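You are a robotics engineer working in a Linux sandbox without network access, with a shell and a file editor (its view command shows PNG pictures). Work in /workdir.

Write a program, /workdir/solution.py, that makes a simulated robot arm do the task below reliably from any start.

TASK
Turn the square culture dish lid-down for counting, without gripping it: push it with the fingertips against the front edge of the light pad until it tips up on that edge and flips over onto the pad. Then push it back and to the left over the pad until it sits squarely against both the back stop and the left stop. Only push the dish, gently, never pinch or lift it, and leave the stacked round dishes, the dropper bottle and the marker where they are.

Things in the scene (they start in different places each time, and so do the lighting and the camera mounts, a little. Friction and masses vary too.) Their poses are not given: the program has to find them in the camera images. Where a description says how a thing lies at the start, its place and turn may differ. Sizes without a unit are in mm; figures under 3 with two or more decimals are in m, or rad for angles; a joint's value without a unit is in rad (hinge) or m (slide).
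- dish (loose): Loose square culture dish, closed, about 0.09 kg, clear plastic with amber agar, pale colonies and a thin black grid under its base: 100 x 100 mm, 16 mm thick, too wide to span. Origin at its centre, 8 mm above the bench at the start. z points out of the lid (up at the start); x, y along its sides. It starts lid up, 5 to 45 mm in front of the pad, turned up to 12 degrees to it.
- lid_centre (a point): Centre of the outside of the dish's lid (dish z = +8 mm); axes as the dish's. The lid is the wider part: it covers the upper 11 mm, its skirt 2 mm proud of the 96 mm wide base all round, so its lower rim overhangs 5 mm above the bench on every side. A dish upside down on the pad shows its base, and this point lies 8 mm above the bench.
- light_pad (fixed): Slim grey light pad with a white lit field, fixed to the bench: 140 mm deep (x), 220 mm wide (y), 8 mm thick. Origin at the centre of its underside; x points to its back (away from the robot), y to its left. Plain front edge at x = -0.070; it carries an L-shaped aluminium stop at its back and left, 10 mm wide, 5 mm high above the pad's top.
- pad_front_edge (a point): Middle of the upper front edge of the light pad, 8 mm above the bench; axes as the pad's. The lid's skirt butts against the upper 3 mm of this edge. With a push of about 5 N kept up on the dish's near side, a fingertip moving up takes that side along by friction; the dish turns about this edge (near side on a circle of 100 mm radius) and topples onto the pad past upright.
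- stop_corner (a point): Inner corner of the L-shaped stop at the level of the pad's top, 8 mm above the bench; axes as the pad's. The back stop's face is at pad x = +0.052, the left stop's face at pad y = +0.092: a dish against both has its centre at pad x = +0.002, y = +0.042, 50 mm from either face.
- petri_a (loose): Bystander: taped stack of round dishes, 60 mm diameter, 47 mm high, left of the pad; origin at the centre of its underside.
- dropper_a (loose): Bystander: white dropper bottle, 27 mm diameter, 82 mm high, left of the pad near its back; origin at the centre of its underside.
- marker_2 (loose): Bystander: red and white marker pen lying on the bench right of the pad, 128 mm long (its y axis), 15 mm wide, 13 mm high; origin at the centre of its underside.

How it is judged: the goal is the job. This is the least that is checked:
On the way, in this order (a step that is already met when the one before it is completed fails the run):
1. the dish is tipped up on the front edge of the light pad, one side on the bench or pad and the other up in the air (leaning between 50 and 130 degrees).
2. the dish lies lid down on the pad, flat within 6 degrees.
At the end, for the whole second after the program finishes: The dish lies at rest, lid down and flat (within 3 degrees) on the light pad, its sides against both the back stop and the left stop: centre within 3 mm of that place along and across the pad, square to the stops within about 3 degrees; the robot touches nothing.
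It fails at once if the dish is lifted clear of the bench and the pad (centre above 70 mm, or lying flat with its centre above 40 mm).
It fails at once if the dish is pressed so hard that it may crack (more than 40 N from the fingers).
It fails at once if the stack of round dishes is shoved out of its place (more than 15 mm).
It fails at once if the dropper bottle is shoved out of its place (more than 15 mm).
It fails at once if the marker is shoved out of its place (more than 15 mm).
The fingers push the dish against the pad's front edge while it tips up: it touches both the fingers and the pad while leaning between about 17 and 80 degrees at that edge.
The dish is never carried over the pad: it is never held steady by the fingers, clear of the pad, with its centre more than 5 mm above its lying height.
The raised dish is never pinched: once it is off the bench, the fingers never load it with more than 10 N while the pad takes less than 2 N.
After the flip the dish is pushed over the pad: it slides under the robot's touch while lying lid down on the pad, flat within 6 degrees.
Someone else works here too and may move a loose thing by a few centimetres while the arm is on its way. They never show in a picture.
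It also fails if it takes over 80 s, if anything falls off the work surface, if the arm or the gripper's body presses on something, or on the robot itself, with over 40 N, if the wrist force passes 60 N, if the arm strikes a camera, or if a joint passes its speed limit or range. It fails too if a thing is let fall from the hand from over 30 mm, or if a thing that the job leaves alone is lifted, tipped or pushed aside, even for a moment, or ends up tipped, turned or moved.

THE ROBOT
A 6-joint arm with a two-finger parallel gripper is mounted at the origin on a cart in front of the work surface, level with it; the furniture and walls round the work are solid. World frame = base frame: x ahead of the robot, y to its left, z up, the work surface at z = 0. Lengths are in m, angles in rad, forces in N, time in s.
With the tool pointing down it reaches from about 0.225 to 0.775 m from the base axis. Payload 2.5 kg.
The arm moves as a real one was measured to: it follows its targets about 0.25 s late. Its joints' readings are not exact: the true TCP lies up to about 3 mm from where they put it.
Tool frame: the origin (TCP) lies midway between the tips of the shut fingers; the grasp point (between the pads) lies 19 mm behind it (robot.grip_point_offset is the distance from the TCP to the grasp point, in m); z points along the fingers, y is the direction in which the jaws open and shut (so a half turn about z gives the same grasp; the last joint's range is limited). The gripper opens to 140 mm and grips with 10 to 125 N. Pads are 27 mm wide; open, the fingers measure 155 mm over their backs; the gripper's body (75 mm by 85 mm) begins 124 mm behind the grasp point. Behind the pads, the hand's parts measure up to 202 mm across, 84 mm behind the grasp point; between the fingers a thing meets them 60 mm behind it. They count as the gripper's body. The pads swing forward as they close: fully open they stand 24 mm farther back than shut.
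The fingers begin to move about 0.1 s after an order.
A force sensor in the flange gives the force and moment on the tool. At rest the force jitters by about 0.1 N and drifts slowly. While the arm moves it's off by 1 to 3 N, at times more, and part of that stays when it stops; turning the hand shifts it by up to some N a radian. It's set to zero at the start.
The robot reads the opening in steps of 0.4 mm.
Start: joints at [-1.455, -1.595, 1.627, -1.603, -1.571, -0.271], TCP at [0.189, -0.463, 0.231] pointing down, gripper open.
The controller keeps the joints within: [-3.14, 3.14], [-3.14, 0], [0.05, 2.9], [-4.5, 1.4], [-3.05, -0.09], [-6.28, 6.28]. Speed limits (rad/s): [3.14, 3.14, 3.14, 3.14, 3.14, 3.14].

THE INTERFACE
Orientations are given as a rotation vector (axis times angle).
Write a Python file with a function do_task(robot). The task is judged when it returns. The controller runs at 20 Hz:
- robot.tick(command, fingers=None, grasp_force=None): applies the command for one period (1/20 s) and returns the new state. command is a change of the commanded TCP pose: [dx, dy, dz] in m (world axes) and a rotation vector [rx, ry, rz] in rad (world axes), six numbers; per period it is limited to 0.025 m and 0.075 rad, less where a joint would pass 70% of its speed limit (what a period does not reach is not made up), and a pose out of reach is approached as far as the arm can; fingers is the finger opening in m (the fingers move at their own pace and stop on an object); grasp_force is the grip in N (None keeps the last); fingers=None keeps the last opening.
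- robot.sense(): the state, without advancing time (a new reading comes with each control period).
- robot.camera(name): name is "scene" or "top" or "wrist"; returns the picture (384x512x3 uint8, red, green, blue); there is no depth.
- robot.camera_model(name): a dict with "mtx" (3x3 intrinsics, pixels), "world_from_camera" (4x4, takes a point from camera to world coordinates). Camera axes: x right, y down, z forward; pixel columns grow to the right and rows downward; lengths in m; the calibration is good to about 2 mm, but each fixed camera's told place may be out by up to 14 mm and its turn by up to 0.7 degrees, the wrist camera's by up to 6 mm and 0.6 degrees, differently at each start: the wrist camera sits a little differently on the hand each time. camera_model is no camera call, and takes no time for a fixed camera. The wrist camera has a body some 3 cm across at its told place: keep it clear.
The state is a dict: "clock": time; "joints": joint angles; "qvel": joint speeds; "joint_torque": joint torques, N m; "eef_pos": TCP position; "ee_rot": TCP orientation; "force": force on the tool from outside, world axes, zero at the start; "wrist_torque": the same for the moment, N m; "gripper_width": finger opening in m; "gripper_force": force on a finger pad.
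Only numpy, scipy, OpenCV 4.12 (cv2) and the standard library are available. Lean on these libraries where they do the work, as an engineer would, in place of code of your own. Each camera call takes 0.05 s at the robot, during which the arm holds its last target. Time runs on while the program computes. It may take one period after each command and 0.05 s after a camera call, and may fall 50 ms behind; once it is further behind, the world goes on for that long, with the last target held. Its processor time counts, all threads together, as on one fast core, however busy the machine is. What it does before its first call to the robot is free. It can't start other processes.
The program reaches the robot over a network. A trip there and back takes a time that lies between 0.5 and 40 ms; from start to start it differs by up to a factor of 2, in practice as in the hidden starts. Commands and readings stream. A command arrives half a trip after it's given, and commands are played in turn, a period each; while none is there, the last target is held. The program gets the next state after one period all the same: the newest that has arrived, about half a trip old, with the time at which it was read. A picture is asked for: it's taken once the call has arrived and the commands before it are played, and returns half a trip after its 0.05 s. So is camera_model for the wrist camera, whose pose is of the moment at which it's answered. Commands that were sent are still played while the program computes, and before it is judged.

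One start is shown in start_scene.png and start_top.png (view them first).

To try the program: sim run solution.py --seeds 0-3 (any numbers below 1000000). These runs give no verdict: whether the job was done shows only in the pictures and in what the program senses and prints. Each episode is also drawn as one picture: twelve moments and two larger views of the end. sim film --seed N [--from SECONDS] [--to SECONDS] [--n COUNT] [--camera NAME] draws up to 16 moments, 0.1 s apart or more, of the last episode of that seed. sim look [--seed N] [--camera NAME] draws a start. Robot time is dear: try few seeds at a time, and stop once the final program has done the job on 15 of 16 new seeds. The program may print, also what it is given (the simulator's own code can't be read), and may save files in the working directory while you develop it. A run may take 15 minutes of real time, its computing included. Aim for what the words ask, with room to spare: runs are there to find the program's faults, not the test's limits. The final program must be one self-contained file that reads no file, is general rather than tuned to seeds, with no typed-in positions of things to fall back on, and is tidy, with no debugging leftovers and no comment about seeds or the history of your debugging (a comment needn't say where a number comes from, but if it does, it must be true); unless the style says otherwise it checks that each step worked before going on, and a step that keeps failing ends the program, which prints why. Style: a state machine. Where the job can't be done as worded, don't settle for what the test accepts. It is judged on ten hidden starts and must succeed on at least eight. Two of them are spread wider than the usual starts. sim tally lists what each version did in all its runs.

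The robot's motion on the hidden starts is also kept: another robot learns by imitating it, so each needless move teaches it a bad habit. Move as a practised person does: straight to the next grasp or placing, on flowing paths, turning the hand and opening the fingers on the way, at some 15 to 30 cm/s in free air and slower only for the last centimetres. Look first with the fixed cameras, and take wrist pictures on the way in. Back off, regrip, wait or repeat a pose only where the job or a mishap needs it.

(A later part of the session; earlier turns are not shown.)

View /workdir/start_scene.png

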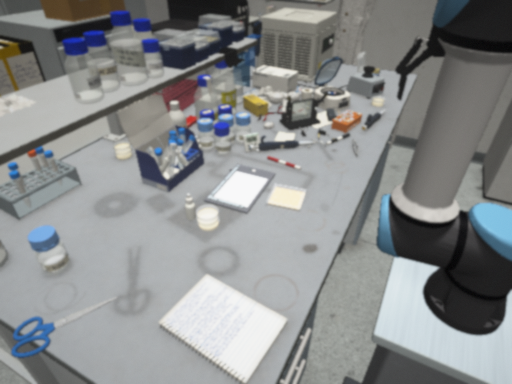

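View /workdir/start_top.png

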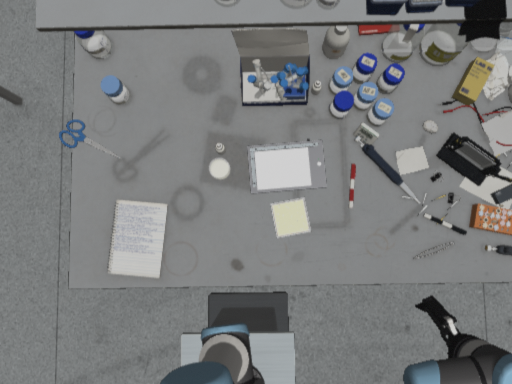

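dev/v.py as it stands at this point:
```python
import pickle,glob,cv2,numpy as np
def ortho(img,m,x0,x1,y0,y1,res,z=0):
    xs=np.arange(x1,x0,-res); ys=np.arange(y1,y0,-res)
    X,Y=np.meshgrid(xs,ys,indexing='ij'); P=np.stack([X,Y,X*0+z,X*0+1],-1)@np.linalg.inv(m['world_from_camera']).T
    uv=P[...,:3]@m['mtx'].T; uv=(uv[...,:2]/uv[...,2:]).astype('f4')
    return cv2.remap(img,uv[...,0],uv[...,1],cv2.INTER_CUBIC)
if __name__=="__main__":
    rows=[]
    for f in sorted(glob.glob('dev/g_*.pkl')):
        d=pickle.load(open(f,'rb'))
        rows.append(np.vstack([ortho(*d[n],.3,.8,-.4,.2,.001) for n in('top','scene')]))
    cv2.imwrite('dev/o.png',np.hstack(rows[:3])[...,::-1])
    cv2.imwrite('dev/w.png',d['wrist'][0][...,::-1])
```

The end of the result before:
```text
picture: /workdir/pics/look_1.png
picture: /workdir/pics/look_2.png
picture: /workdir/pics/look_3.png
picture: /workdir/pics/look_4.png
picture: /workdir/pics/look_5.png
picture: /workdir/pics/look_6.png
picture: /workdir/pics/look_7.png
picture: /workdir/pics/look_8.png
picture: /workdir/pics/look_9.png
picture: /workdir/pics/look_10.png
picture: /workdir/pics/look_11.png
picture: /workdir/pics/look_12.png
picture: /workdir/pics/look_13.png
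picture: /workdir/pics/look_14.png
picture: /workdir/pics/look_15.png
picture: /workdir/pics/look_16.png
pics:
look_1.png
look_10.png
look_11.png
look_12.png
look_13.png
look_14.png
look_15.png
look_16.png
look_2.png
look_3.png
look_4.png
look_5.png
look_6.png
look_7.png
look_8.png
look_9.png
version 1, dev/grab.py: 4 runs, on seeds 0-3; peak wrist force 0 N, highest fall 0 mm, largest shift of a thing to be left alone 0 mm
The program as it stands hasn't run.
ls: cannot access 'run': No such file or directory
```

```bash
cd /workdir; python3 -c "
import cv2,numpy as np
I=[cv2.imread(f'pics/look_{i}.png') for i in range(1,17)];print(I[0].shape)
s=I[0].shape[1]//512
I=[cv2.resize(i[60*s:300*s,150*s:450*s],(450,360),interpolation=cv2.INTER_CUBIC) for i in I]
cv2.imwrite('dev/o.png',np.vstack([np.hstack(I[k:k+4]) for k in range(0,16,4)]))"
```

View /workdir/dev/o.png

```text
(384, 512, 3)
```

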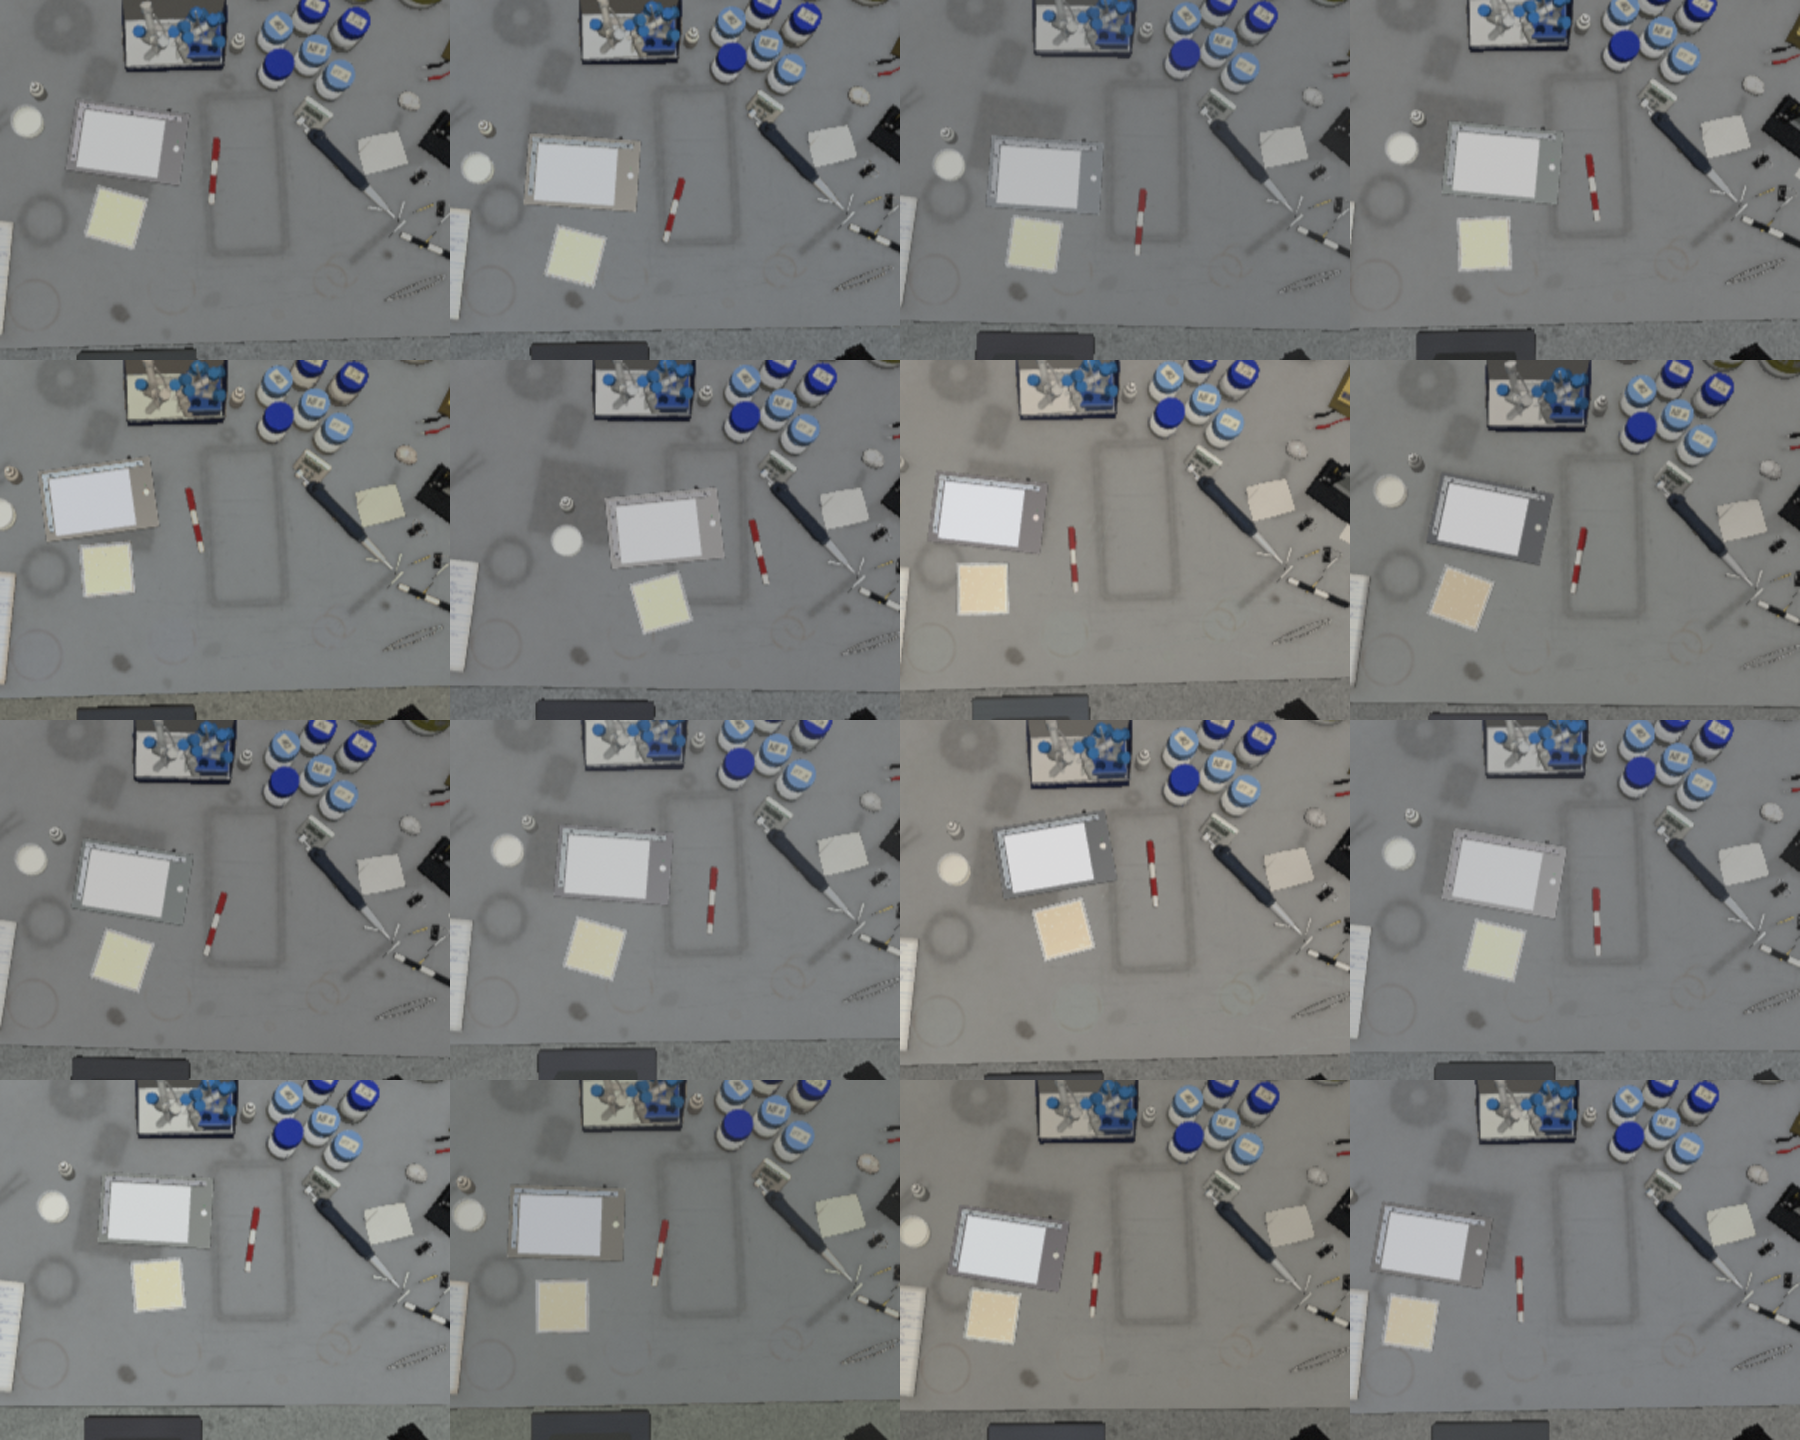

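```bash
cd /workdir; cat > dev/base.py <<'E'
import numpy as np, cv2, pickle, time
from scipy.spatial.transform import Rotation as Rot
def back(px,m,z):
    T=m['world_from_camera']; d=np.c_[px,np.ones(len(px))]@np.linalg.inv(m['mtx']).T@T[:3,:3].T
    return (T[:3,3]+d*((z-T[2,3])/d[:,2:]))[:,:2]
def rects(img,m,z,size):
    g=cv2.cvtColor(img,cv2.COLOR_RGB2GRAY); best=None
    for th in range(110,230,8):
        b=cv2.morphologyEx((g>th).astype('u1'),cv2.MORPH_OPEN,np.ones((5,5),'u1'))
        for c in cv2.findContours(b,cv2.RETR_EXTERNAL,cv2.CHAIN_APPROX_SIMPLE)[0]:
            if len(c)<4: continue
            w=(back(c[:,0],m,z)*1000).astype('f4'); (x,y),(a,b_),an=cv2.minAreaRect(w)
            if a*b_<1000: continue
            an=np.radians(an)
            if an>np.pi/4: an-=np.pi/2;a,b_=b_,a
            e=abs(a-size[0])+abs(b_-size[1])+100*(1-cv2.contourArea(w)/(a*b_))
            if best is None or e<best[0]: best=(e,x/1e3,y/1e3,an,a,b_,th)
    return best
def down(yaw): return Rot.from_euler('z',yaw)*Rot.from_euler('x',np.pi)
class Arm:
    def __init__(s,r):
        s.r=r; s.s=r.sense(); s.p=s.s['eef_pos'].copy(); s.R=Rot.from_rotvec(s.s['ee_rot']); s.log=[]; s.pics=[]; s.tag=''
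    def step(s,p,R=None,w=None):
        R=s.R if R is None else R
        s.s=s.r.tick(np.r_[p-s.p,(R*s.R.inv()).as_rotvec()],fingers=w); s.p=np.array(p); s.R=R
        s.log.append(dict(s.s,cmd=s.p.copy(),tag=s.tag)); return s.s
    def go(s,p,R=None,T=1,w=None):
        p0,R0=s.p,s.R; rv=np.zeros(3) if R is None else (R*R0.inv()).as_rotvec(); n=int(T*20)
        for i in range(1,n+1):
            u=i/n;u=u*u*(3-2*u); s.step(p0+u*(np.array(p)-p0),Rot.from_rotvec(rv*u)*R0,w)
    def hold(s,n):
        for _ in range(n): s.step(s.p)
    def pic(s,n='wrist'):
        t0=s.r.sense()['clock']; im=s.r.camera(n); s1=s.r.sense(); m=s.r.camera_model(n); t2=s.r.sense()['clock']
        s.pics.append(dict(n=n,im=im,m=m,t=(t0,s1['clock'],t2),s=s1,tag=s.tag)); return im,m
    def save(s,name):
        k=int(abs(s.pics[0]['m']['world_from_camera'][0,3])*1e6)
        pickle.dump((s.log,s.pics),open(f'/workdir/dev/{name}_{k}.pkl','wb')); print('saved',k)
E
cat dev/base.py - > dev/e1.py <<'E'
def do_task(r):
    a=Arm(r); im,m=a.pic('top'); a.pic('scene'); a.pic()
    f=rects(im,m,.008,(112,158)); d=rects(im,m,.016,(100,100)); print(f,d)
    yaw=f[3]; ex=np.array([np.cos(yaw),np.sin(yaw),0]); c=np.array([d[1],d[2],0]); Z=np.array([0,0,1.])
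    a.go(c-.04*ex+.2*Z,down(yaw),2.5,.064); a.hold(12); a.pic()
    a.go(c+.12*ex+.13*Z,None,1.2); a.hold(12); a.pic()
    a.go(c+.11*ex+.04*Z,None,1.); a.hold(12); a.pic()
    a.go(c-.07*ex+.10*Z,None,1.3); a.hold(12); a.pic()
    a.go(c-.09*ex+.03*Z,None,1.); a.hold(12); a.pic()
    a.tag='touch'; f0=a.s['force'].copy()
    a.go(a.p-.022*Z,None,.6); a.hold(8); f0=a.s['force'].copy()
    for i in range(80):
        a.step(a.p-.0002*Z)
        if a.s['force'][2]-f0[2]>4: break
    a.hold(12); a.go(a.p+.02*Z,None,.6); a.hold(8)
    a.save('e1')
E
sim run dev/e1.py --seeds 0-1
```

```text
seed 0: ran (17.47 s)
  peaks (forces smoothed over 0.04 s; joint_speed as a share of its limit): {'wrist_N': 33.04, 'joint_speed': 0.33}
  printed:
    (6.465530523674179, 0.6271754760742188, 0.0730361557006836, np.float64(-0.20215243570659025), 111.83860778808594, 155.8247833251953, 190) (8.934588432200346, 0.4958346862792969, 0.11018325805664063, np.float64(-0.10546424180239145), 100.08655548095703, 99.76331329345703, 158)
    saved 440886
seed 1: ran (17.47 s)
  peaks (forces smoothed over 0.04 s; joint_speed as a share of its limit): {'wrist_N': 33.66, 'joint_speed': 0.26}
  printed:
    (7.015905975828117, 0.6308128662109375, 0.061152782440185544, np.float64(0.17954010081245905), 112.16637420654297, 155.70155334472656, 158) (7.019462318115647, 0.4850267639160156, 0.024618728637695313, np.float64(0.1394948549031021), 99.58753967285156, 99.58697509765625, 142)
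    saved 430768
seed 0 drawn, picture: /workdir/pics/film_6_0.png
seed 1 drawn, picture: /workdir/pics/film_6_1.png
2 run
```

```bash
cd /workdir; cat > dev/pl.py <<'E'
import pickle,sys,numpy as np,cv2
def plot(series,path,W=1500,H=220):
    ims=[]
    for name,t,ys in series:
        im=np.full((H,W,3),255,'u1'); ys=np.array(ys).reshape(len(t),-1); lo,hi=ys.min(),ys.max()+1e-9
        X=lambda t_:(t_-t[0])/(t[-1]-t[0])*(W-60)+50; Y=lambda y:H-15-(y-lo)/(hi-lo)*(H-35)
        for s in np.arange(np.ceil(t[0]),t[-1]): cv2.line(im,(int(X(s)),0),(int(X(s)),H),(230,)*3); cv2.putText(im,str(int(s)),(int(X(s)),H-2),0,.35,(0,0,0))
        st=10**np.floor(np.log10((hi-lo)/2)); st*=1 if (hi-lo)/st<10 else 2
        for v in np.arange(np.ceil(lo/st)*st,hi,st): cv2.line(im,(45,int(Y(v))),(W,int(Y(v))),(225,)*3); cv2.putText(im,f'{v:.3g}',(0,int(Y(v))+3),0,.35,(0,0,0))
        for k in range(ys.shape[1]): cv2.polylines(im,[np.c_[X(t),Y(ys[:,k])].astype('i4')],False,[(0,0,255),(0,160,0),(255,0,0),(0,0,0)][k],1,cv2.LINE_AA)
        cv2.putText(im,name,(60,14),0,.5,(0,0,0)); ims.append(im)
    cv2.imwrite(path,np.vstack(ims))
E
python3 - <<'E'
import sys;sys.path.insert(0,'dev')
from pl import *
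np.set_printoptions(precision=2,suppress=True,linewidth=200)
L,P=pickle.load(open('dev/e1_440886.pkl','rb'))
g=lambda k:np.array([l[k] for l in L]); t=g('clock')
plot([('pos',t,g('eef_pos')),('cmd-pos',t,1e3*(g('cmd')-g('eef_pos'))),('F',t,g('force').clip(-5,5)),('M',t,g('wrist_torque').clip(-.5,.5))],'dev/o.png')
for l in L[-60:]: print(round(l['clock'],3),l['cmd']*1e3,l['eef_pos']*1e3,l['force'],l['wrist_torque'],l['gripper_width'],l['gripper_force'])
for p in P: print(p['t'])
L2,P2=pickle.load(open('dev/e1_430768.pkl','rb'))
for p in P2: print(p['t'])
for l in L2[-50:-15]: print(round(l['clock'],3),l['cmd']*1e3,l['eef_pos']*1e3,l['force'],l['wrist_torque'],l['gripper_width'],l['gripper_force'])
I=[p['im'] for p in P[2:8]+P2[2:8]]
cv2.imwrite('dev/w.png',np.vstack([np.hstack(I[k:k+3]) for k in range(0,12,3)])[...,::-1])
E
```

View /workdir/dev/o.png

View /workdir/dev/w.png

```text
13.217 [407.67 128.25   0.8 ] [407.67 128.26   1.76] [-5.25 -1.54  0.23] [-0.04  0.16  0.04] 0.063961 0.0
13.267 [407.67 128.25   0.6 ] [407.67 128.25   1.56] [-5.52 -1.47 -0.11] [-0.05  0.17  0.03] 0.063961 0.0
13.317 [407.67 128.25   0.4 ] [407.67 128.25   1.36] [-5.33 -2.    0.03] [-0.05  0.18  0.04] 0.063961 0.0
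13.367 [407.67 128.25   0.2 ] [407.66 128.26   1.16] [-5.66 -1.61  0.06] [-0.05  0.18  0.04] 0.063961 0.0
13.417 [407.67 128.25   0.  ] [407.66 128.25   0.96] [-5.81 -1.38  0.18] [-0.04  0.19  0.04] 0.063961 0.0
13.467 [407.67 128.25  -0.2 ] [407.67 128.25   0.76] [-6.12 -1.3   0.13] [-0.05  0.2   0.04] 0.063961 0.0
13.517 [407.67 128.25  -0.4 ] [407.67 128.26   0.56] [-6.1  -1.06  0.26] [-0.04  0.19  0.04] 0.063961 0.0
13.567 [407.67 128.25  -0.6 ] [407.66 128.25   0.36] [-6.22 -1.3   0.05] [-0.06  0.2   0.05] 0.063961 0.0
13.617 [407.67 128.25  -0.8 ] [407.66 128.25   0.16] [-5.92 -1.41 -0.08] [-0.06  0.19  0.04] 0.063961 0.0
13.667 [407.67 128.25  -1.  ] [407.67 128.25  -0.04] [-5.69 -1.63 -0.06] [-0.05  0.19  0.03] 0.063961 0.0
13.717 [407.67 128.25  -1.2 ] [407.67 128.25  -0.24] [-5.89 -1.56 -0.16] [-0.05  0.19  0.04] 0.063961 0.0
13.767 [407.67 128.25  -1.4 ] [407.67 128.25  -0.44] [-5.65 -1.64  0.14] [-0.06  0.17  0.03] 0.063961 0.0
13.817 [407.67 128.25  -1.6 ] [407.66 128.25  -0.64] [-5.57 -1.81 -0.05] [-0.05  0.18  0.04] 0.063961 0.0
13.867 [407.67 128.25  -1.8 ] [407.67 128.25  -0.84] [-5.87 -1.52  0.26] [-0.06  0.18  0.04] 0.063961 0.0
13.917 [407.67 128.25  -2.  ] [407.66 128.25  -1.04] [-6.03 -1.55  0.07] [-0.04  0.19  0.04] 0.063961 0.0
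13.967 [407.67 128.25  -2.2 ] [407.67 128.25  -1.24] [-6.27 -1.42  0.44] [-0.04  0.19  0.05] 0.063961 0.0
14.017 [407.67 128.25  -2.4 ] [407.66 128.25  -1.44] [-5.98 -1.3   0.27] [-0.04  0.19  0.04] 0.063961 0.0
14.067 [407.67 128.25  -2.6 ] [407.66 128.25  -1.64] [-5.89 -1.    0.24] [-0.03  0.19  0.05] 0.063961 0.0
14.117 [407.67 128.25  -2.8 ] [407.66 128.25  -1.84] [-5.76 -1.42  0.31] [-0.05  0.2   0.05] 0.063961 0.0
14.167 [407.67 128.25  -3.  ] [407.66 128.25  -2.04] [-5.92 -0.99  0.37] [-0.04  0.2   0.05] 0.063961 0.0
14.217 [407.67 128.25  -3.2 ] [407.66 128.25  -2.24] [-5.89 -1.37  0.18] [-0.04  0.2   0.04] 0.063961 0.0
14.267 [407.67 128.25  -3.4 ] [407.66 128.25  -2.44] [-6.22 -1.55  0.21] [-0.04  0.19  0.05] 0.063961 0.0
14.317 [407.67 128.25  -3.6 ] [407.67 128.25  -2.64] [-6.12 -1.21  0.34] [-0.04  0.2   0.05] 0.063961 0.0
14.367 [407.67 128.25  -3.8 ] [407.66 128.25  -2.84] [-6.08 -1.29  0.19] [-0.04  0.19  0.04] 0.063961 0.0
14.417 [407.67 128.25  -4.  ] [407.66 128.25  -3.04] [-5.72 -1.35  0.24] [-0.04  0.19  0.04] 0.063961 0.0
14.467 [407.67 128.25  -4.2 ] [407.67 128.25  -3.24] [-5.71 -1.65  0.27] [-0.05  0.18  0.05] 0.063961 0.0
14.517 [407.67 128.25  -4.4 ] [407.66 128.25  -3.44] [-5.89 -1.42  0.3 ] [-0.06  0.2   0.04] 0.063961 0.0
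14.567 [407.67 128.25  -4.6 ] [407.68 128.25  -3.63] [-7.59 -1.69  5.05] [-0.11  0.78  0.02] 0.063961 2.413530989724677
14.617 [407.67 128.25  -4.6 ] [407.71 128.24  -3.69] [-11.17  -1.57  12.22] [-0.17  1.96  0.01] 0.063961 6.060010011278791
14.667 [407.67 128.25  -4.6 ] [407.73 128.25  -3.72] [-13.74  -1.64  17.7 ] [-0.23  2.85 -0.  ] 0.063961 8.809534019819694
14.717 [407.67 128.25  -4.6 ] [407.75 128.25  -3.75] [-15.63  -1.72  21.58] [-0.26  3.48 -0.  ] 0.063961 10.773084659012966
14.767 [407.67 128.25  -4.6 ] [407.77 128.25  -3.77] [-16.86  -1.59  24.3 ] [-0.29  3.95  0.  ] 0.063961 12.150283337105066
14.817 [407.67 128.25  -4.6 ] [407.77 128.26  -3.78] [-17.98  -1.75  26.11] [-0.31  4.28 -0.  ] 0.063961 13.102283187857893
14.867 [407.67 128.25  -4.6 ] [407.78 128.25  -3.79] [-18.67  -1.67  27.35] [-0.33  4.49 -0.01] 0.063961 13.751664666779106
14.917 [407.67 128.25  -4.6 ] [407.79 128.25  -3.79] [-18.88  -1.94  28.26] [-0.33  4.64 -0.01] 0.063961 14.189539653598331
14.967 [407.67 128.25  -4.6 ] [407.79 128.26  -3.79] [-19.32  -1.91  29.02] [-0.34  4.75 -0.  ] 0.063961 14.487818318302743
15.017 [407.67 128.25  -4.6 ] [407.79 128.26  -3.8 ] [-19.66  -1.89  29.31] [-0.35  4.82 -0.01] 0.063961 14.687266909168102
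15.067 [407.67 128.25  -4.6 ] [407.79 128.26  -3.8 ] [-19.67  -1.76  29.53] [-0.35  4.87 -0.02] 0.063961 14.825840522535145
15.117 [407.67 128.25  -4.6 ] [407.8  128.26  -3.8 ] [-19.69  -1.92  29.68] [-0.35  4.89 -0.01] 0.063961 14.913404681137763
15.167 [407.67 128.25  -4.6 ] [407.79 128.26  -3.8 ] [-19.89  -1.84  29.95] [-0.35  4.92 -0.01] 0.063961 14.971556895179674
15.217 [407.67 128.25  -4.21] [407.8  128.26  -3.8 ] [-19.79  -1.87  29.91] [-0.35  4.93 -0.02] 0.063961 15.008231526589952
15.267 [407.67 128.25  -3.12] [407.79 128.26  -3.79] [-19.21  -1.94  28.67] [-0.35  4.73 -0.02] 0.063961 14.343093737843446
15.317 [407.67 128.25  -1.47] [407.75 128.26  -3.76] [-16.41  -1.98  21.88] [-0.32  3.77 -0.01] 0.063961 10.96880086173769
15.367 [407.67 128.25   0.59] [407.68 128.26  -3.64] [-9.96 -1.85  6.46] [-0.21  1.56 -0.01] 0.063961 3.4156859341237578
15.417 [407.67 128.25   2.92] [407.66 128.28  -3.32] [-6.25 -1.93 -0.19] [-0.04  0.2   0.04] 0.063961 0.0
15.467 [407.67 128.25   5.4 ] [407.63 128.26  -2.49] [-6.06 -1.65 -0.67] [-0.06  0.2   0.04] 0.063961 0.0
15.517 [407.67 128.25   7.88] [407.62 128.25  -1.23] [-6.56 -2.   -0.46] [-0.07  0.19  0.05] 0.063961 0.0
15.567 [407.67 128.25  10.21] [407.63 128.25   0.37] [-5.22 -2.24 -0.66] [-0.07  0.18  0.04] 0.063961 0.0
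15.617 [407.67 128.25  12.28] [407.65 128.25   2.23] [-4.   -1.79  0.06] [-0.05  0.16  0.03] 0.063961 0.0
15.667 [407.67 128.25  13.92] [407.67 128.25   4.25] [-4.2  -1.4  -1.23] [-0.04  0.17  0.04] 0.063961 0.0
15.717 [407.67 128.25  15.01] [407.7  128.25   6.32] [-4.57 -1.    0.24] [-0.03  0.17  0.03] 0.063961 0.0
15.767 [407.67 128.25  15.4 ] [407.72 128.25   8.31] [-5.04 -1.35 -0.52] [-0.04  0.18  0.04] 0.063961 0.0
15.817 [407.67 128.25  15.4 ] [407.75 128.25  10.11] [-5.57 -1.33 -0.5 ] [-0.04  0.2   0.04] 0.063961 0.0
15.867 [407.67 128.25  15.4 ] [407.76 128.25  11.6 ] [-5.71 -0.84 -0.51] [-0.03  0.2   0.05] 0.063961 0.0
15.917 [407.67 128.25  15.4 ] [407.76 128.26  12.74] [-5.57 -0.84 -0.74] [-0.03  0.2   0.05] 0.063961 0.0
15.967 [407.67 128.25  15.4 ] [407.75 128.25  13.57] [-5.63 -0.68 -0.65] [-0.04  0.2   0.04] 0.063961 0.0
16.017 [407.67 128.25  15.4 ] [407.73 128.25  14.14] [-5.95 -1.07 -0.37] [-0.03  0.19  0.04] 0.063961 0.0
16.067 [407.67 128.25  15.4 ] [407.72 128.25  14.55] [-5.46 -1.26 -0.49] [-0.04  0.19  0.04] 0.063961 0.0
16.117 [407.67 128.25  15.4 ] [407.71 128.25  14.83] [-5.62 -0.97 -0.39] [-0.04  0.19  0.05] 0.063961 0.0
16.167 [407.67 128.25  15.4 ] [407.69 128.25  15.02] [-5.77 -1.12 -0.5 ] [-0.03  0.2   0.05] 0.063961 0.0
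(0.0, 0.05, 0.05)
(0.05, 0.1, 0.1)
(0.1, 0.15, 0.1583)
(3.2583, 3.3083, 3.3083)
(5.1083, 5.1583, 5.1583)
(6.7583, 6.8083, 6.8167)
(8.7167, 8.7667, 8.7667)
(10.3667, 10.4167, 10.4167)
(0.0, 0.05, 0.05)
(0.05, 0.1, 0.1)
(0.1, 0.15, 0.1583)
(3.2583, 3.3083, 3.3083)
(5.1083, 5.1583, 5.1583)
(6.7583, 6.8083, 6.8167)
(8.7167, 8.7667, 8.7667)
(10.3667, 10.4167, 10.4167)
13.717 [396.47   8.55  -1.2 ] [396.47   8.55  -0.24] [1.22 5.2  0.33] [ 0.02 -0.03  0.09] 0.063961 0.0
13.767 [396.47   8.55  -1.4 ] [396.47   8.55  -0.44] [1.82 5.45 0.26] [ 0.03 -0.03  0.09] 0.063961 0.0
13.817 [396.47   8.55  -1.6 ] [396.47   8.55  -0.64] [ 1.97  5.24 -0.01] [ 0.03 -0.02  0.09] 0.063961 0.0
13.867 [396.47   8.55  -1.8 ] [396.47   8.55  -0.84] [1.88 5.67 0.01] [ 0.04 -0.02  0.1 ] 0.063961 0.0
13.917 [396.47   8.55  -2.  ] [396.47   8.54  -1.04] [1.4  5.65 0.09] [ 0.03 -0.02  0.1 ] 0.063961 0.0
13.967 [396.47   8.55  -2.2 ] [396.47   8.55  -1.24] [ 1.27  5.66 -0.1 ] [ 0.04 -0.01  0.1 ] 0.063961 0.0
14.017 [396.47   8.55  -2.4 ] [396.47   8.55  -1.44] [ 1.59  5.35 -0.14] [ 0.04 -0.03  0.09] 0.063961 0.0
14.067 [396.47   8.55  -2.6 ] [396.47   8.55  -1.64] [1.39 5.34 0.33] [ 0.02 -0.02  0.09] 0.063961 0.0
14.117 [396.47   8.55  -2.8 ] [396.47   8.54  -1.84] [1.63 5.43 0.06] [ 0.03 -0.02  0.09] 0.063961 0.0
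14.167 [396.47   8.55  -3.  ] [396.47   8.55  -2.04] [1.71 5.49 0.62] [ 0.03 -0.02  0.1 ] 0.063961 0.0
14.217 [396.47   8.55  -3.2 ] [396.48   8.55  -2.24] [1.7  5.47 0.12] [ 0.03 -0.03  0.09] 0.063961 0.0
14.267 [396.47   8.55  -3.4 ] [396.47   8.55  -2.44] [1.61 5.44 0.29] [ 0.04 -0.02  0.1 ] 0.063961 0.0
14.317 [396.47   8.55  -3.6 ] [396.48   8.54  -2.64] [1.23 5.51 0.16] [ 0.04 -0.02  0.09] 0.063961 0.0
14.367 [396.47   8.55  -3.8 ] [396.47   8.55  -2.84] [1.17 5.49 0.21] [ 0.03 -0.02  0.1 ] 0.063961 0.0
14.417 [396.47   8.55  -4.  ] [396.47   8.54  -3.04] [ 1.04  5.45 -0.13] [ 0.02 -0.02  0.09] 0.063961 0.0
14.467 [396.47   8.55  -4.2 ] [396.47   8.55  -3.24] [ 1.04  5.83 -0.17] [ 0.03 -0.01  0.1 ] 0.063961 0.0
14.517 [396.47   8.55  -4.4 ] [396.47   8.55  -3.44] [ 0.95  5.67 -0.01] [ 0.03 -0.02  0.09] 0.063961 0.0
14.567 [396.47   8.55  -4.6 ] [396.5    8.52  -3.6 ] [-1.19  6.1   5.53] [0.02 0.65 0.03] 0.063961 2.833928101899801
14.617 [396.47   8.55  -4.6 ] [396.54   8.45  -3.67] [-3.54  7.21 11.42] [ 0.16  1.53 -0.06] 0.063961 5.779226564336568
14.667 [396.47   8.55  -4.6 ] [396.58   8.4   -3.73] [-5.58  7.82 16.51] [ 0.22  2.24 -0.12] 0.063961 8.22430009371601
14.717 [396.47   8.55  -4.6 ] [396.61   8.37  -3.77] [-7.66  8.4  20.77] [ 0.35  2.88 -0.17] 0.063961 10.330381886769828
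14.767 [396.47   8.55  -4.6 ] [396.63   8.36  -3.8 ] [-9.05  8.88 24.  ] [ 0.48  3.41 -0.16] 0.063961 11.959872222287231
14.817 [396.47   8.55  -4.6 ] [396.64   8.36  -3.81] [-10.26   8.85  26.12] [ 0.56  3.77 -0.17] 0.063961 13.062835159144015
14.867 [396.47   8.55  -4.6 ] [396.64   8.35  -3.82] [-11.04   9.18  27.61] [ 0.63  4.02 -0.17] 0.063961 13.821385271003237
14.917 [396.47   8.55  -4.6 ] [396.65   8.35  -3.82] [-11.46   9.4   28.7 ] [ 0.65  4.18 -0.17] 0.063961 14.337837213270177
14.967 [396.47   8.55  -4.6 ] [396.65   8.35  -3.82] [-11.81   9.35  29.4 ] [ 0.69  4.3  -0.17] 0.063961 14.68580156477401
15.017 [396.47   8.55  -4.6 ] [396.66   8.35  -3.83] [-11.99   9.08  29.95] [ 0.72  4.38 -0.18] 0.063961 14.918875032890355
15.067 [396.47   8.55  -4.6 ] [396.66   8.34  -3.83] [-12.17   9.43  30.3 ] [ 0.73  4.44 -0.18] 0.063961 15.07639108254807
15.117 [396.47   8.55  -4.6 ] [396.66   8.34  -3.83] [-12.46   9.47  30.44] [ 0.74  4.47 -0.17] 0.063961 15.186433690250851
15.167 [396.47   8.55  -4.6 ] [396.66   8.35  -3.83] [-12.47   9.41  30.6 ] [ 0.75  4.49 -0.17] 0.063961 15.256000144290738
15.217 [396.47   8.55  -4.21] [396.66   8.34  -3.83] [-12.48   9.5   30.61] [ 0.74  4.51 -0.17] 0.063961 15.30404633085709
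15.267 [396.47   8.55  -3.12] [396.66   8.35  -3.82] [-11.96   9.4   29.29] [ 0.7   4.31 -0.16] 0.063961 14.580543245683657
15.317 [396.47   8.55  -1.47] [396.61   8.37  -3.78] [-8.83  8.82 21.81] [ 0.47  3.34 -0.18] 0.063961 11.00600046282807
15.367 [396.47   8.55   0.59] [396.53   8.44  -3.66] [-3.7   7.    9.89] [ 0.33  1.69 -0.07] 0.063961 4.813905817572959
15.417 [396.47   8.55   2.92] [396.47   8.56  -3.32] [1.62 5.29 0.14] [ 0.03 -0.02  0.1 ] 0.063961 0.0
```

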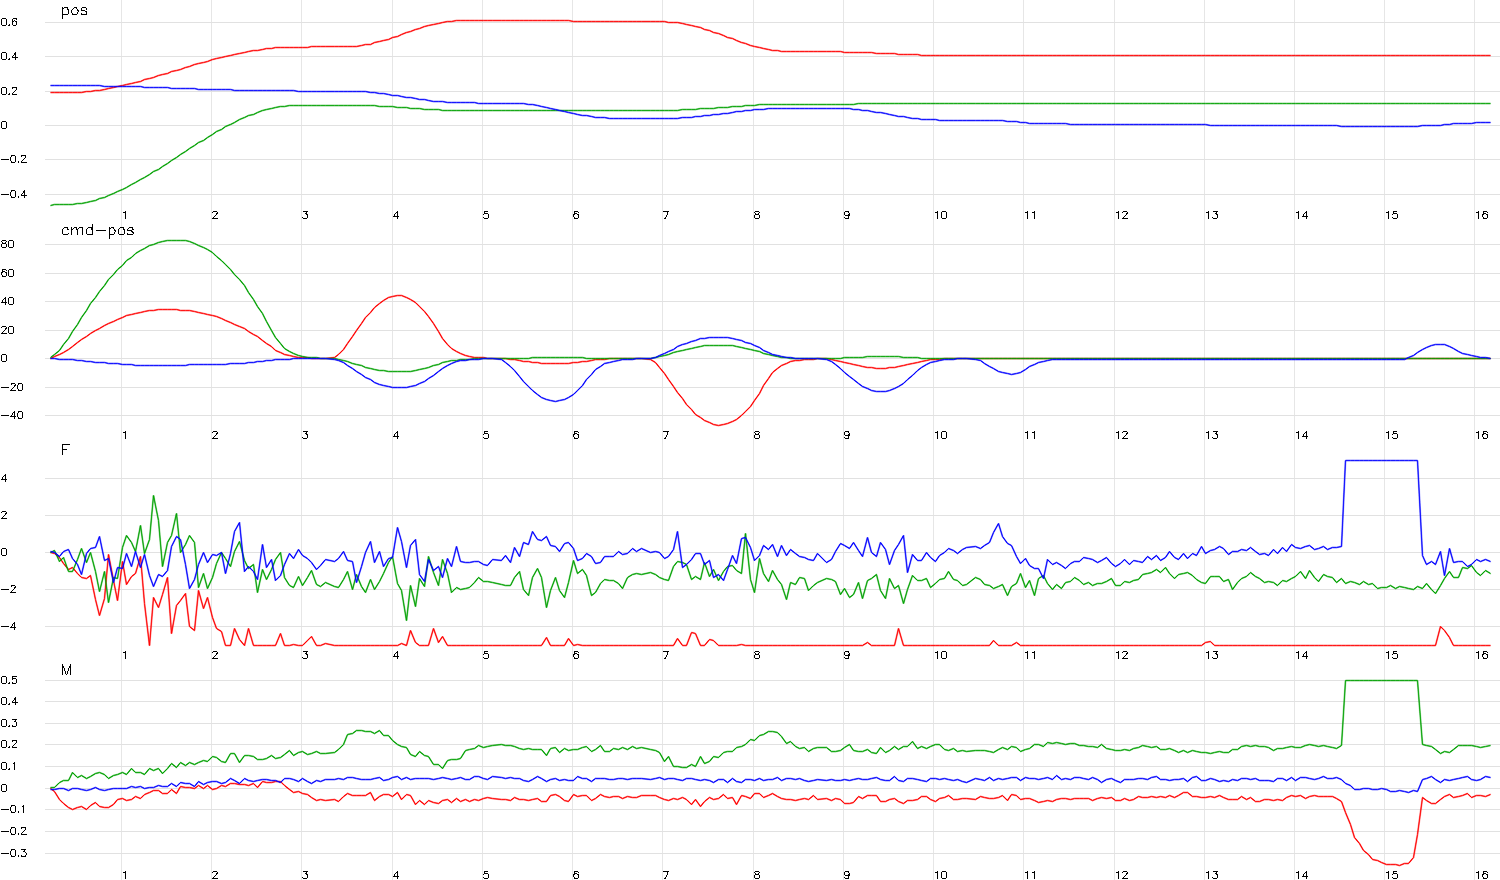

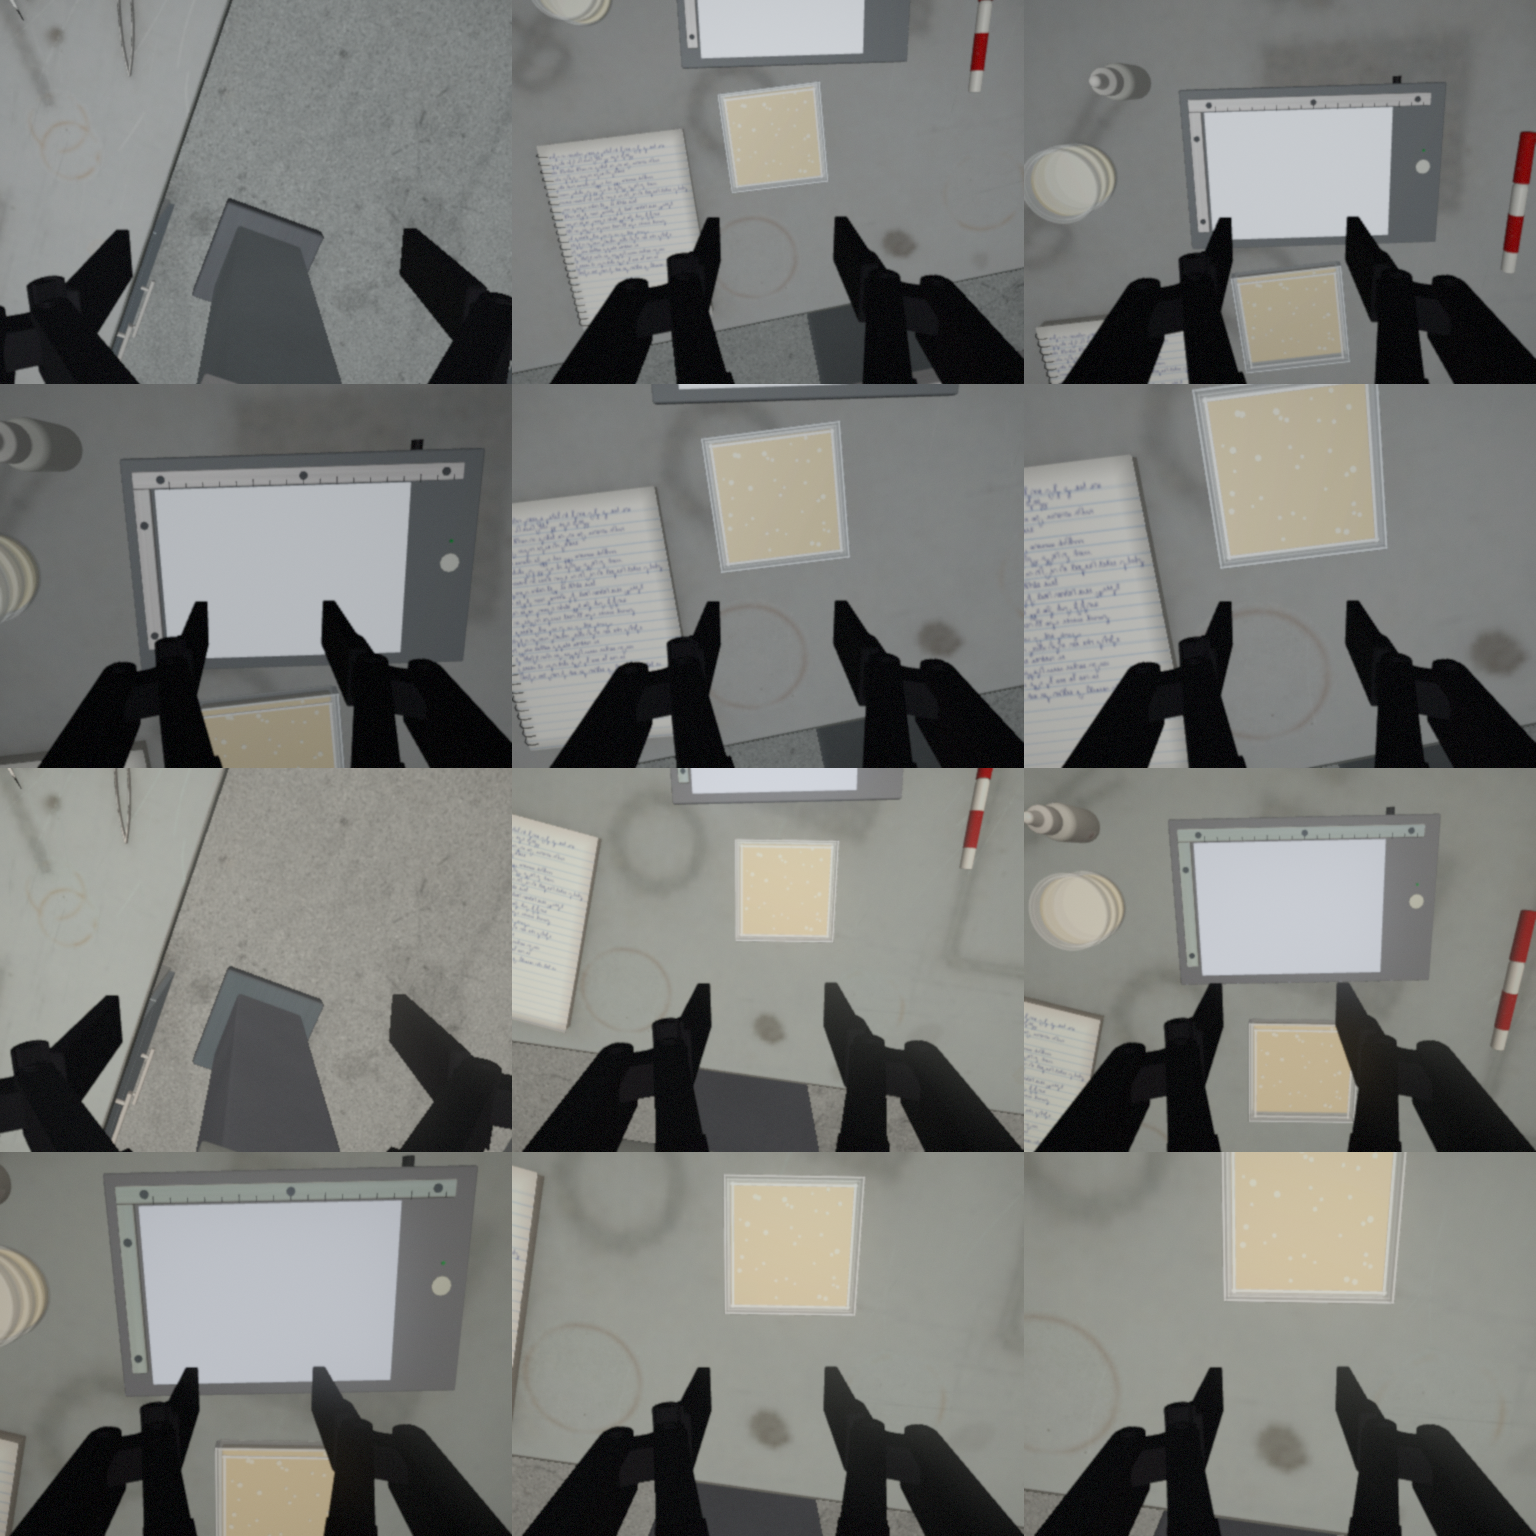

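```bash
cd /workdir; python3 - <<'E'
import sys;sys.path.insert(0,'dev')
from pl import *
from v import ortho
np.set_printoptions(precision=3,suppress=True,linewidth=200)
out=[]
for f in ('440886','430768'):
    L,P=pickle.load(open(f'dev/e1_{f}.pkl','rb'))
    g=lambda k:np.array([l[k] for l in L]); t=g('clock')
    tt=np.arange(t[0]+3.2,12,.05)
    for na,nb in((1,4),(2,4),(1,3)):
        A=[];b=[]
        for ax in (0,2):
            u=g('cmd')[:,ax]; y=g('eef_pos')[:,ax]
            for k in range(70,220):
                if abs(t[k]-t[k-5]-.25)<.002: A.append(np.r_[y[k-na:k][::-1],u[k-nb+1:k+1][::-1]]-y[k-1]); b.append(y[k]-y[k-1])
        A=np.array(A)[:,1:];c=np.linalg.lstsq(A,np.array(b),rcond=None)[0]; print(na,nb,c,np.std(A@c-b)*1e3)
    print(np.unique(np.diff(t).round(3)))
    for p in (P[4],P[5]):
        c=p['s']['eef_pos']; 
        from scipy.spatial.transform import Rotation as Rot
        R=Rot.from_rotvec(p['s']['ee_rot']).as_matrix(); T=np.eye(4);T[:3,:3]=R;T[:3,3]=c
        print(np.linalg.inv(T)@p['m']['world_from_camera'])
        Y=np.eye(4);Y[:3,:3]=R@np.diag([1,-1,-1]);Y[:2,3]=c[:2]
        m=dict(mtx=p['m']['mtx'],world_from_camera=np.linalg.inv(Y)@p['m']['world_from_camera'])
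        out.append(ortho(p['im'],m,-.08,.12,-.15,.125,.0003,.008))
cv2.imwrite('dev/o.png',np.vstack([np.hstack(out[:2]),np.hstack(out[2:])])[...,::-1])
E
```

View /workdir/dev/o.png

```text
1 4 [-0.016  0.1    0.006  0.21 ] 0.08569097104012312
2 4 [-0.643  0.035 -0.144  0.443 -0.297] 0.03249115341278819
1 3 [ 0.113 -0.341  0.521] 0.08843279616058604
[0.05  0.1   0.108]
[[-0.001 -0.971 -0.238  0.08 ]
 [ 1.    -0.001  0.001 -0.006]
 [-0.001 -0.238  0.971 -0.224]
 [ 0.     0.     0.     1.   ]]
[[-0.001 -0.971 -0.238  0.08 ]
 [ 1.    -0.001  0.001 -0.006]
 [-0.001 -0.238  0.971 -0.224]
 [ 0.     0.     0.     1.   ]]
1 4 [-0.01   0.063  0.068  0.178] 0.09794702902122507
2 4 [-0.665  0.029 -0.131  0.436 -0.308] 0.030575454164774803
1 3 [ 0.099 -0.309  0.502] 0.09983740092341613
[0.05  0.1   0.108]
[[-0.001 -0.971 -0.238  0.08 ]
 [ 1.    -0.001  0.001 -0.006]
 [-0.001 -0.238  0.971 -0.224]
 [ 0.     0.     0.     1.   ]]
[[-0.001 -0.971 -0.238  0.08 ]
 [ 1.    -0.001  0.001 -0.006]
 [-0.001 -0.238  0.971 -0.224]
 [ 0.     0.     0.     1.   ]]
```

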